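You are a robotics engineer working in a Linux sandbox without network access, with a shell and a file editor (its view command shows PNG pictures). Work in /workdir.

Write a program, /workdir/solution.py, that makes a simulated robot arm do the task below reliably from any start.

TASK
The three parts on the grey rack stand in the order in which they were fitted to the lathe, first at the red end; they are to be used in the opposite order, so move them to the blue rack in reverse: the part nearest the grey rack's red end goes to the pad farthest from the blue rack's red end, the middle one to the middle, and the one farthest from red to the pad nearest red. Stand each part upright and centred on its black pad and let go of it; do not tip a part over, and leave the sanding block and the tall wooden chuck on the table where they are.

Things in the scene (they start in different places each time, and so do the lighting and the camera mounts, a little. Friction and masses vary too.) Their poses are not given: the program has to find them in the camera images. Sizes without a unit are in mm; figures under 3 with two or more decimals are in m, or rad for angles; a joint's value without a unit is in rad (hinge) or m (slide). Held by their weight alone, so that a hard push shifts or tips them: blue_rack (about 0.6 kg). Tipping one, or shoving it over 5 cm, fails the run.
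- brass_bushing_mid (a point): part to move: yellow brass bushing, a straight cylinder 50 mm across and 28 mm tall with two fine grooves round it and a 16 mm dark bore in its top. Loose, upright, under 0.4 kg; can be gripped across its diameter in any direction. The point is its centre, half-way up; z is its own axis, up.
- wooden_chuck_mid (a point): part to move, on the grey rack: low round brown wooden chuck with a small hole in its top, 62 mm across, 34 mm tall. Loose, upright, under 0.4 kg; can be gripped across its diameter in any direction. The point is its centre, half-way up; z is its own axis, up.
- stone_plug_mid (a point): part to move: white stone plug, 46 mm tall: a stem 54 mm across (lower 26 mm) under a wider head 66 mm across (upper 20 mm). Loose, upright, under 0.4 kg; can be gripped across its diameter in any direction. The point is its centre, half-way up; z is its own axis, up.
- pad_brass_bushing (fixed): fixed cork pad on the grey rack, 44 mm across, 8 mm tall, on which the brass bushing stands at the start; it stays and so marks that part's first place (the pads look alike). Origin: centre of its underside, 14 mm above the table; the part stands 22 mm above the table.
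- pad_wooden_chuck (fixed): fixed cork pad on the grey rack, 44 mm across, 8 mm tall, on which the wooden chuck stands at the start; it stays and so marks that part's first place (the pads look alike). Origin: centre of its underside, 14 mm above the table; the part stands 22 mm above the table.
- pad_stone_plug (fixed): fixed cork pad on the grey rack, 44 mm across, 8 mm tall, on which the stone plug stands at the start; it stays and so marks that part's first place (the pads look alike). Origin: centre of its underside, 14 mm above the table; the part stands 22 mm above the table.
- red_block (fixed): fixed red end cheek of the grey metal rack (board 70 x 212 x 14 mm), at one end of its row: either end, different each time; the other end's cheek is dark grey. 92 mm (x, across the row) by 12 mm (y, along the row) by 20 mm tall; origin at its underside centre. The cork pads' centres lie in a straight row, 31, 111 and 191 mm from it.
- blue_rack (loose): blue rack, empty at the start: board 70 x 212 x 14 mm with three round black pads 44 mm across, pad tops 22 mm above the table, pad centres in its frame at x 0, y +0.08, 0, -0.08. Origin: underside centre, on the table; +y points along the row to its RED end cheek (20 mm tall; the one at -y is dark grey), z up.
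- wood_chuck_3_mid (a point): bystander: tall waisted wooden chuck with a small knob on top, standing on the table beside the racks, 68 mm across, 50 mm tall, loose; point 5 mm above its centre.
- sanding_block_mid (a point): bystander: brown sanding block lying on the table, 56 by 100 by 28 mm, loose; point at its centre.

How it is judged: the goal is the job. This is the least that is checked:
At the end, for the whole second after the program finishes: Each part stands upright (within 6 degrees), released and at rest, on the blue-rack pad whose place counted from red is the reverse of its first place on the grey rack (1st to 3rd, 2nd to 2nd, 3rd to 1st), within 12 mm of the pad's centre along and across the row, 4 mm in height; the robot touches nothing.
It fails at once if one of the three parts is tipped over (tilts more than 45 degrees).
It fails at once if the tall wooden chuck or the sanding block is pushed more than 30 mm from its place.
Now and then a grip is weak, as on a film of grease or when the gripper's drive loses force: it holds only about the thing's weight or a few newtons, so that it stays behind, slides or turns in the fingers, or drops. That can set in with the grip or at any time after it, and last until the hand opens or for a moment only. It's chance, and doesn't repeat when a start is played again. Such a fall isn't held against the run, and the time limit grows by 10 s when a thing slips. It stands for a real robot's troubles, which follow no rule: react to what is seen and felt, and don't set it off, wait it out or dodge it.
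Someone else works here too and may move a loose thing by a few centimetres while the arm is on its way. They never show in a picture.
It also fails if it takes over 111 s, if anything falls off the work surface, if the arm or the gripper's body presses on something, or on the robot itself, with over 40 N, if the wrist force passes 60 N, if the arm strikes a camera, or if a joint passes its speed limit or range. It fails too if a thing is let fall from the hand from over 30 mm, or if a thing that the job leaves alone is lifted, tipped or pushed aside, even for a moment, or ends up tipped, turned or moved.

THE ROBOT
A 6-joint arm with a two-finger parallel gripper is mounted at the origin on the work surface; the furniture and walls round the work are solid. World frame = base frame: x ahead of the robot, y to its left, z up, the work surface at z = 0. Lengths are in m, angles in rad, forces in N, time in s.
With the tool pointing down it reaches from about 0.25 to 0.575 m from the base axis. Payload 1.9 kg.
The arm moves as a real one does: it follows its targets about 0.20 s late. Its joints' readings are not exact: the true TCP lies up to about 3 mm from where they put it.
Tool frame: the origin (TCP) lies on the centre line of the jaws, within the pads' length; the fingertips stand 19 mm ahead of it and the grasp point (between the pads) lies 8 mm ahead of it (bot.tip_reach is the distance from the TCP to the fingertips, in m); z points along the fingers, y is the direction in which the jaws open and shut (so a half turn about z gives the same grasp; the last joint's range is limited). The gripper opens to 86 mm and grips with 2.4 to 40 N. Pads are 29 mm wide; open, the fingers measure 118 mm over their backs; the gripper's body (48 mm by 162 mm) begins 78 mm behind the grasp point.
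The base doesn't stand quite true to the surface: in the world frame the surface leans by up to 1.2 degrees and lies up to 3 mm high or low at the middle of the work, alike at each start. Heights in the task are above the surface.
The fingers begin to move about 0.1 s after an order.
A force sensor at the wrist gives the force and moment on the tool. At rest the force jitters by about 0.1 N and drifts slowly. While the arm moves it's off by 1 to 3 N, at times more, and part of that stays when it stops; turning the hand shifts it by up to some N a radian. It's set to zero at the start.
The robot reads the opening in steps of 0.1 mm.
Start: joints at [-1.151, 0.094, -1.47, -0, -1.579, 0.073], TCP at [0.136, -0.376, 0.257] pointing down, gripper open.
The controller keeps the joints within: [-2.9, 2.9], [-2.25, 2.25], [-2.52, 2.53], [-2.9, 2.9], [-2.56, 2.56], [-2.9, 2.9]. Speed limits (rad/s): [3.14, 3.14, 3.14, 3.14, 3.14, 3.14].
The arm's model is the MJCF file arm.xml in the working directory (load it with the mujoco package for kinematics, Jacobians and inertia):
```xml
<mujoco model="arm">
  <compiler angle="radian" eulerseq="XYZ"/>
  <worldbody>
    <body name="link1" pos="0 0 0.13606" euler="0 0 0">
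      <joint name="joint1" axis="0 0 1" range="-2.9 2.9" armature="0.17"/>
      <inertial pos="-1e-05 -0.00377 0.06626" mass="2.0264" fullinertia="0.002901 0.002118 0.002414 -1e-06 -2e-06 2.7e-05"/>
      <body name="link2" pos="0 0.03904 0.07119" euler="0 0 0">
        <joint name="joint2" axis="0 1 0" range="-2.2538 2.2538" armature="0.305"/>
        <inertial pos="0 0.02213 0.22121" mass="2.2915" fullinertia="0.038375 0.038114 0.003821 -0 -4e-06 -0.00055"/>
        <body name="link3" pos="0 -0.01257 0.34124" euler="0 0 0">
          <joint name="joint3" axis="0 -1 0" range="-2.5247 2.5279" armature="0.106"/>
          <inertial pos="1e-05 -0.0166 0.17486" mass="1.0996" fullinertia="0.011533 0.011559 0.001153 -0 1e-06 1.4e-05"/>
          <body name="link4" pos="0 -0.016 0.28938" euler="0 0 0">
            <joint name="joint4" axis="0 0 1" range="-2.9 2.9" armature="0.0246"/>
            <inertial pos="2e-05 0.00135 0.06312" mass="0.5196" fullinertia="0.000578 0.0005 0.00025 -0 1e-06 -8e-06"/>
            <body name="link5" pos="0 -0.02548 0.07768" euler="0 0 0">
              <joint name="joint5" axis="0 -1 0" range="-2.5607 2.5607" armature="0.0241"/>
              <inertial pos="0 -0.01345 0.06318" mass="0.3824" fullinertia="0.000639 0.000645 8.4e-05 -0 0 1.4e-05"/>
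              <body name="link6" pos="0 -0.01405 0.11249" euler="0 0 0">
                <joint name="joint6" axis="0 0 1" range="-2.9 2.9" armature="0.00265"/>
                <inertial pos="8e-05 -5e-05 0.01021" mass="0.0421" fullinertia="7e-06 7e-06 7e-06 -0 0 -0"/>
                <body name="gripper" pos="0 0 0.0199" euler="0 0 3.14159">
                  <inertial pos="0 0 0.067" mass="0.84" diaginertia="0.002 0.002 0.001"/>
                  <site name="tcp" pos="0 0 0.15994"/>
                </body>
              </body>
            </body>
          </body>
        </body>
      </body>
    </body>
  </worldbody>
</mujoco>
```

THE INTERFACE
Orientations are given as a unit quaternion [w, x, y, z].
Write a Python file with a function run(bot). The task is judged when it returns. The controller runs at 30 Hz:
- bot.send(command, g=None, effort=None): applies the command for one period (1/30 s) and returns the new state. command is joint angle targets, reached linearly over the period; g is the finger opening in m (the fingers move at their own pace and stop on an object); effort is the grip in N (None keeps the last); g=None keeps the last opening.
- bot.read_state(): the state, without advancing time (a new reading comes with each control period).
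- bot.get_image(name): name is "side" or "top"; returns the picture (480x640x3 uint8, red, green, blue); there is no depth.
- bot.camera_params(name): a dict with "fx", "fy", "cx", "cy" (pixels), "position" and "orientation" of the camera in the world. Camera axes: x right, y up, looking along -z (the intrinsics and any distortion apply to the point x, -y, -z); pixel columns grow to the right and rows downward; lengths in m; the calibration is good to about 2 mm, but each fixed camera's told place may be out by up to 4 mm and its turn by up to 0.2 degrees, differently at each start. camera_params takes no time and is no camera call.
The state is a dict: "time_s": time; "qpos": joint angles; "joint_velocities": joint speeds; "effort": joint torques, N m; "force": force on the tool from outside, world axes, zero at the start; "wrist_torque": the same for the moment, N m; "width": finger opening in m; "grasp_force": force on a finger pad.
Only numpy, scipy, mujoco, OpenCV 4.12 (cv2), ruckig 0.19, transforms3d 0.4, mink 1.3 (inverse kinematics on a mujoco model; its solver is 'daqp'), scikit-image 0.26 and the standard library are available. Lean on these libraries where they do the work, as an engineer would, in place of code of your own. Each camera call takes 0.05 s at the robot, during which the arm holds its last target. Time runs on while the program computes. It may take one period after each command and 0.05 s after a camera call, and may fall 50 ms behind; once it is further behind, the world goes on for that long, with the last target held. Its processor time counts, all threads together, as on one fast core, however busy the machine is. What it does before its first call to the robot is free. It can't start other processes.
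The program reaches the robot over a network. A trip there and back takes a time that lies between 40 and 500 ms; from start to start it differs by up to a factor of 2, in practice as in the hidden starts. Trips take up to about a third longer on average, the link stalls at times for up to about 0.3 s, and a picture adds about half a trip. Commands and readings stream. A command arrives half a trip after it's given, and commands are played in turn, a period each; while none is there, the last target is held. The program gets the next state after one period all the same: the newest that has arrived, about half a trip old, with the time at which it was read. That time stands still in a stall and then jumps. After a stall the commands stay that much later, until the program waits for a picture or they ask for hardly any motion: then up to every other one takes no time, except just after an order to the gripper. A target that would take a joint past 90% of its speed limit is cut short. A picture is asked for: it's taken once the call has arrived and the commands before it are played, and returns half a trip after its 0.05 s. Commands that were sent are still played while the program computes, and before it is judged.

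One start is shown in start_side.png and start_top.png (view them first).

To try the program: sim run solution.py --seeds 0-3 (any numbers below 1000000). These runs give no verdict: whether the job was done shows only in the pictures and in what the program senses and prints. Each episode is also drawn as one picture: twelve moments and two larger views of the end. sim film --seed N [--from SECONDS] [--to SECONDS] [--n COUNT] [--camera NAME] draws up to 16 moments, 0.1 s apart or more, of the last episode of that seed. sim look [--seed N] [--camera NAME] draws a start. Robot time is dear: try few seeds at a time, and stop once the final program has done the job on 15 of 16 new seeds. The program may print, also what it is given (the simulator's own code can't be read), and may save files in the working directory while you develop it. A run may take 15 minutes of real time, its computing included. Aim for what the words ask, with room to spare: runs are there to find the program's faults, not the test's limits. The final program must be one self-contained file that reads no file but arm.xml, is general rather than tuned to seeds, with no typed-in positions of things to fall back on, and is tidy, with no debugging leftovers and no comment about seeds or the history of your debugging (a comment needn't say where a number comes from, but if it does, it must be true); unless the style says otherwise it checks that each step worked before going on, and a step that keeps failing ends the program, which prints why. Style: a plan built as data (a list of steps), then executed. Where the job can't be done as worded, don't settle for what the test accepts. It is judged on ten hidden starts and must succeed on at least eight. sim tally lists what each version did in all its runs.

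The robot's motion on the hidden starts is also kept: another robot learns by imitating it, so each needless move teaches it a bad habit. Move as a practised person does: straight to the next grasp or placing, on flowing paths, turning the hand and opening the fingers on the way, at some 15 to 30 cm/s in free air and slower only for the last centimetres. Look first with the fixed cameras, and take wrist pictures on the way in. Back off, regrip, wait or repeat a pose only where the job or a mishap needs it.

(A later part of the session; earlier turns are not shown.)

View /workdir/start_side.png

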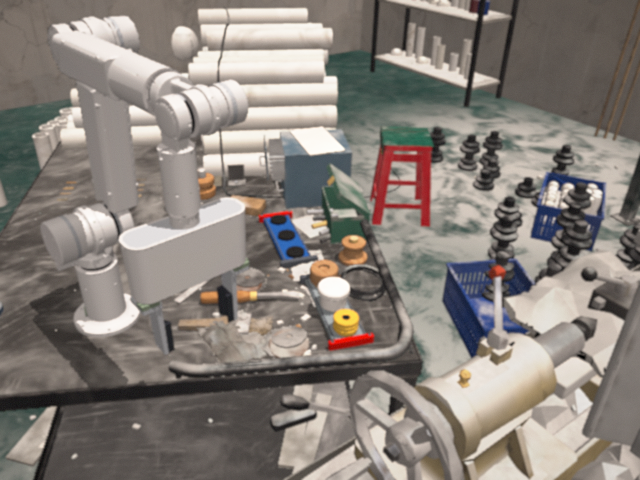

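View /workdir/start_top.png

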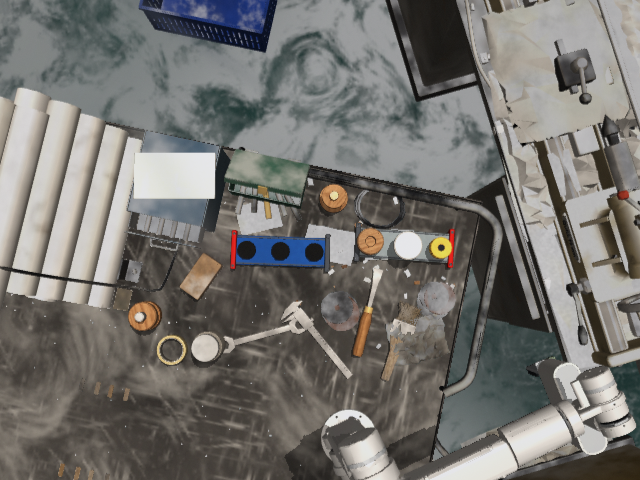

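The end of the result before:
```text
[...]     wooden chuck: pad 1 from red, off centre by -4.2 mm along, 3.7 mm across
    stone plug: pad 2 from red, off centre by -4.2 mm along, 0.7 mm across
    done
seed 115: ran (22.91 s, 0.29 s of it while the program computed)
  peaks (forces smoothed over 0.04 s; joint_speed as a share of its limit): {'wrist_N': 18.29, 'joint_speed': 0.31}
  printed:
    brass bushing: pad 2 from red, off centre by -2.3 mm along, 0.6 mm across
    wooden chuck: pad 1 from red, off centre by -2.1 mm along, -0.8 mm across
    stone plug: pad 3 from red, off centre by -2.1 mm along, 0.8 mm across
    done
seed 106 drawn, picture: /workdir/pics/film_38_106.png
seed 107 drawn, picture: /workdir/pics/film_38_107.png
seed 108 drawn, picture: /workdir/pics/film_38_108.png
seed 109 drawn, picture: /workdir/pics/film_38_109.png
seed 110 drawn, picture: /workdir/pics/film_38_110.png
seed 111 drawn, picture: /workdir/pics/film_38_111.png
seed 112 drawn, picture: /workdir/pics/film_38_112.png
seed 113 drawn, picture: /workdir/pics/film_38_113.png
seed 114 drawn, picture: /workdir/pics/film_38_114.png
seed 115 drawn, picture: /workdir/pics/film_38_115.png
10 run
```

```bash
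cd /workdir; python - <<'E'
import cv2,numpy as np,glob,subprocess
T=[]
for s in range(100,116):
    p=subprocess.run(['sim','look','--seed',str(s),'--camera','top'],capture_output=True,text=True).stdout.split()[-1]
    a=cv2.imread(p)[160:310,160:480]
    e=cv2.resize(cv2.imread(glob.glob(f'pics/film_*_{s}.png')[0])[675:,:600],(640,480))[160:310,160:480]
    t=cv2.resize(np.vstack([a,e]),None,fx=1.5,fy=1.5,interpolation=cv2.INTER_CUBIC);cv2.putText(t,str(s),(4,20),0,.7,(0,255,255),2);t[-4:]=255;t[:,-4:]=255;T.append(t)
cv2.imwrite('m.png',np.vstack([np.hstack(T[i:i+4]) for i in range(0,16,4)]))
E
sim tally solution.py; grep -n "print\|seed" solution.py; mkdir -p dev; mv an.py ed.py inj.py logw.py p1.py probe.py t?.py test.py v.py x?.py data o.png s.png s2.png m2.png dev/
```

View /workdir/m.png

```text
version 1, probe.py: 4 runs, on seeds 0-3; peak wrist force 0 N, highest fall 0 mm, largest shift of a thing to be left alone 0 mm
version 2, test.py: 2 runs, on seeds 0-1; peak wrist force 19 N, highest fall 0 mm, largest shift of a thing to be left alone 0 mm
version 3, test.py: 1 runs, on seeds 1; peak wrist force 8 N, highest fall 0 mm, largest shift of a thing to be left alone 0 mm
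version 4, test.py: 4 runs, on seeds 2-5; peak wrist force 20 N, highest fall 0 mm, largest shift of a thing to be left alone 0 mm
version 5, test.py: 4 runs, on seeds 2-5; peak wrist force 26 N, highest fall 0 mm, largest shift of a thing to be left alone 0 mm
version 6, test.py: 3 runs, on seeds 6-8; peak wrist force 18 N, highest fall 24 mm, largest shift of a thing to be left alone 29 mm
version 7, test.py: 4 runs, on seeds 9-12; peak wrist force 19 N, highest fall 21 mm, largest shift of a thing to be left alone 0 mm
version 8, solution.py as it stands: 16 runs, on seeds 100-115; peak wrist force 20 N, highest fall 0 mm, largest shift of a thing to be left alone 0 mm
386:        print(f"the blue rack has moved by {1000 * flat_distance(rack.centre, self.blue.centre):.0f} mm")
676:        print(f"the grip on the {part.name} is weak; gripping again")
757:        print(f"{part.name}: pad {part.slot + 1} from red, off centre by {along:.1f} mm along, {across:.1f} mm across")
786:            print(f"{hand.state['time_s']:.1f} s, {step}: {setback}")
796:        print("done")
798:        print(f"stopped: {failure}")
```

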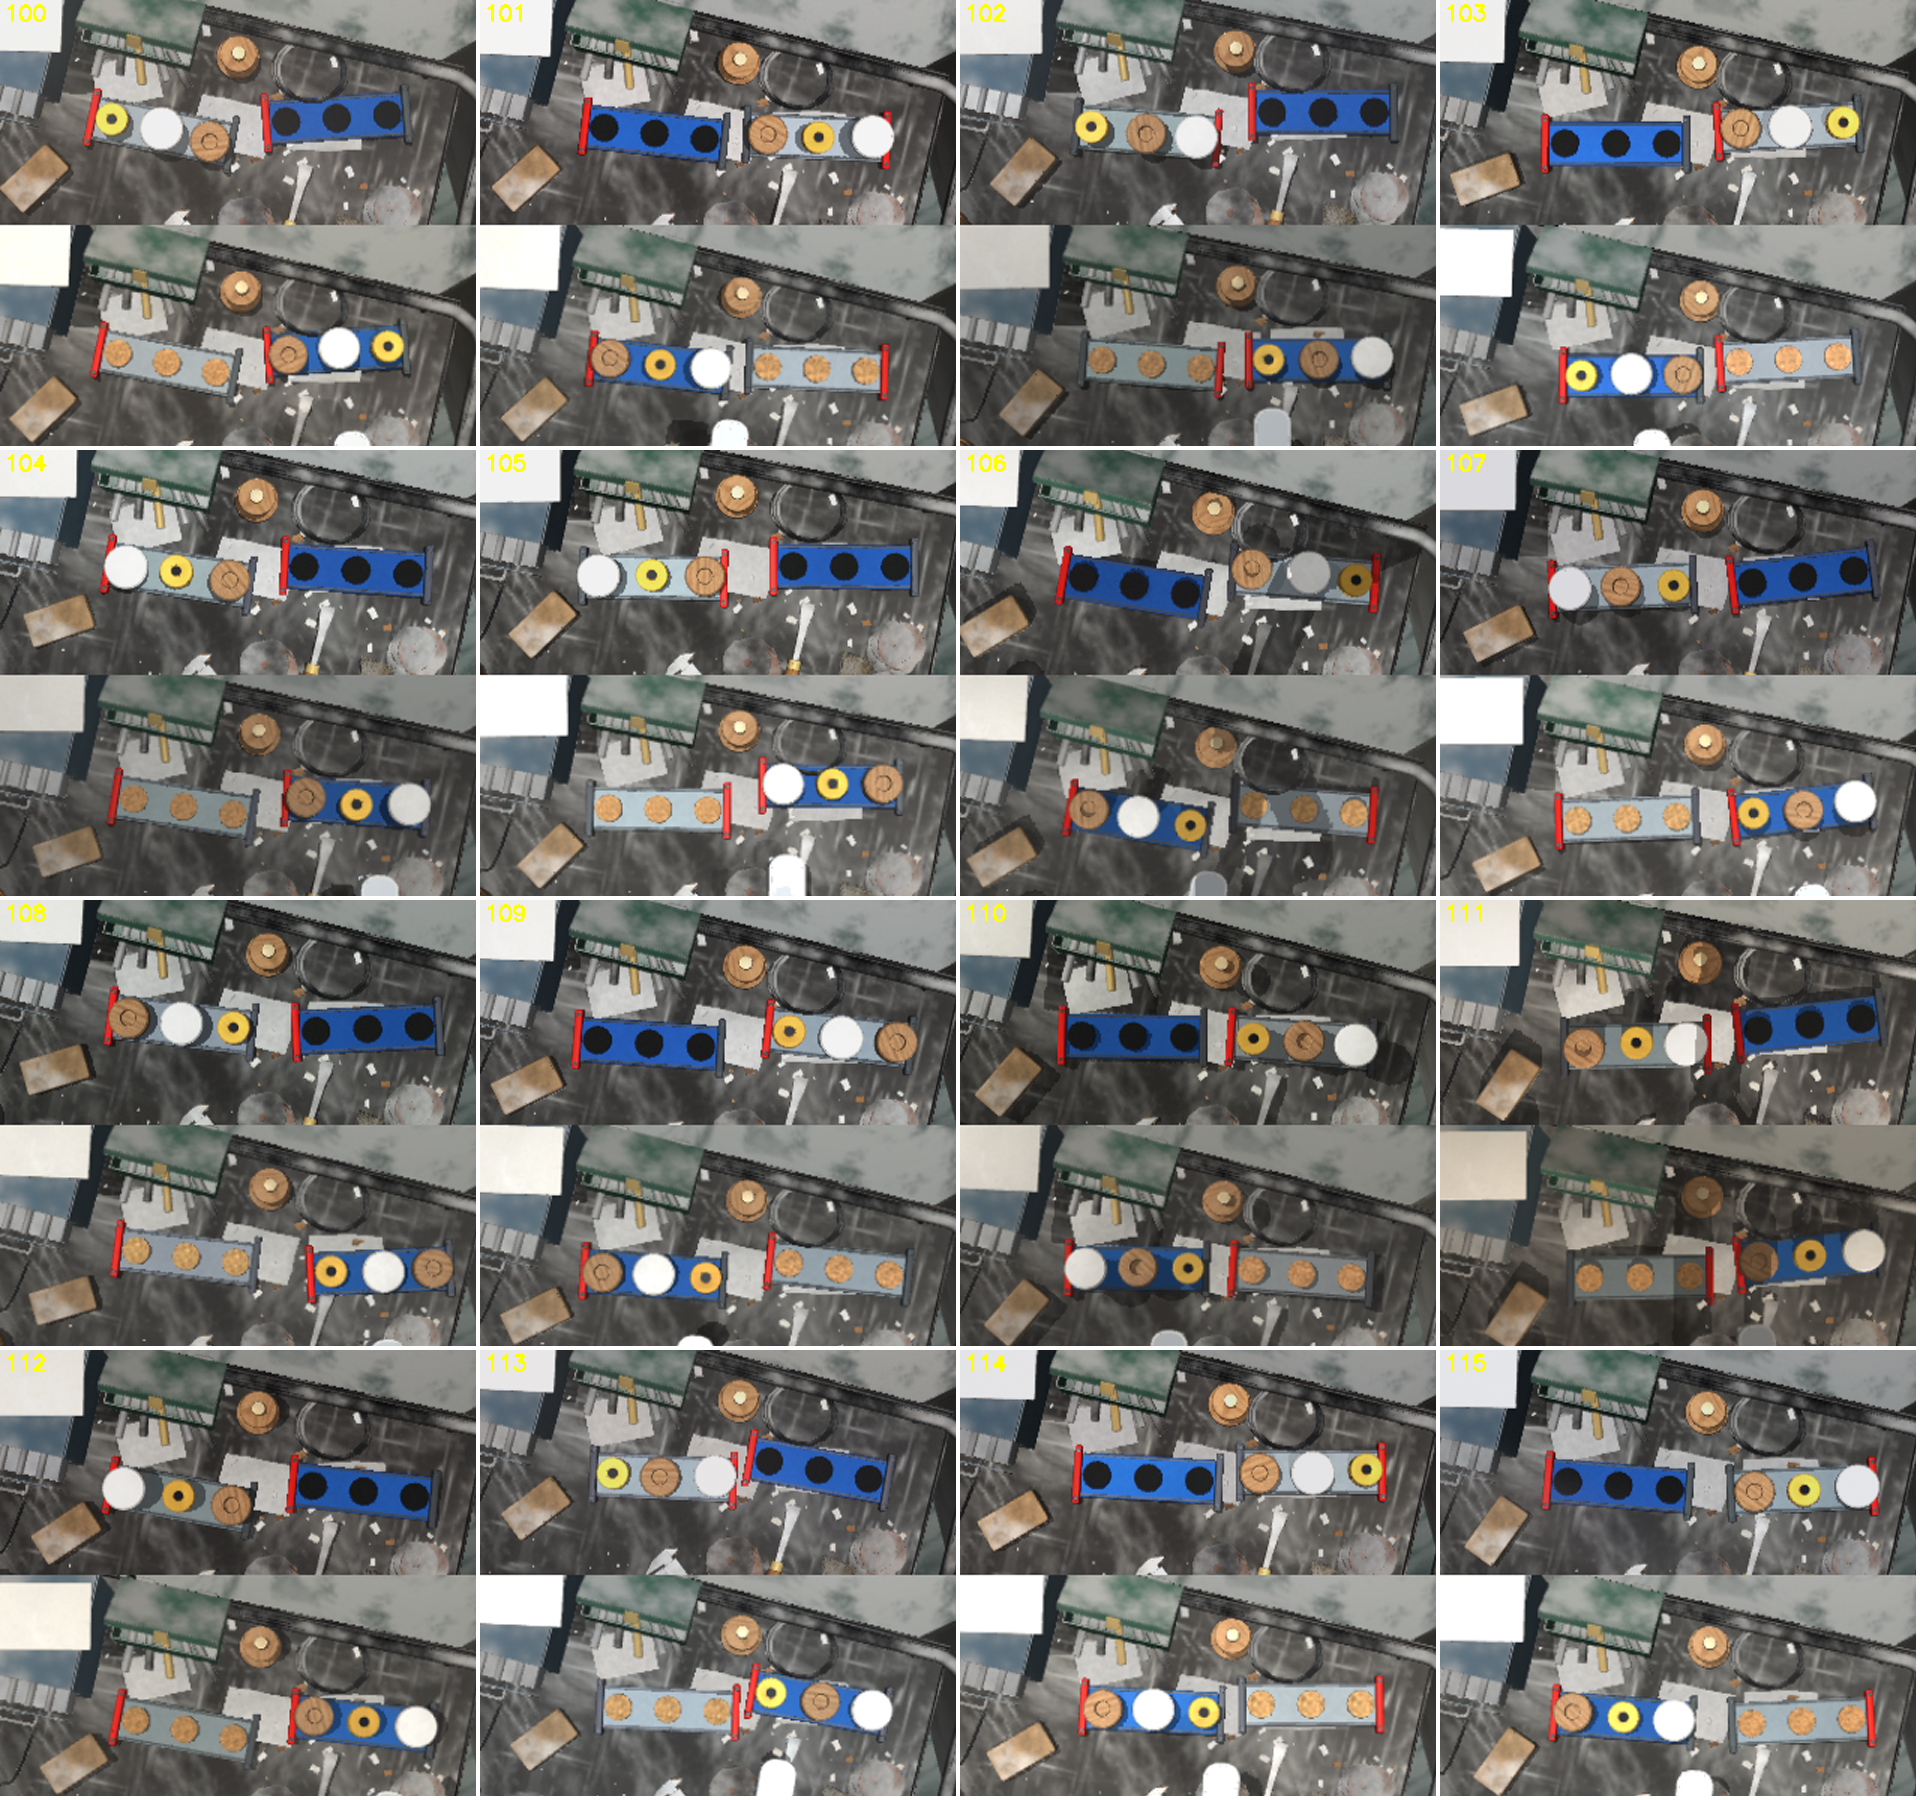

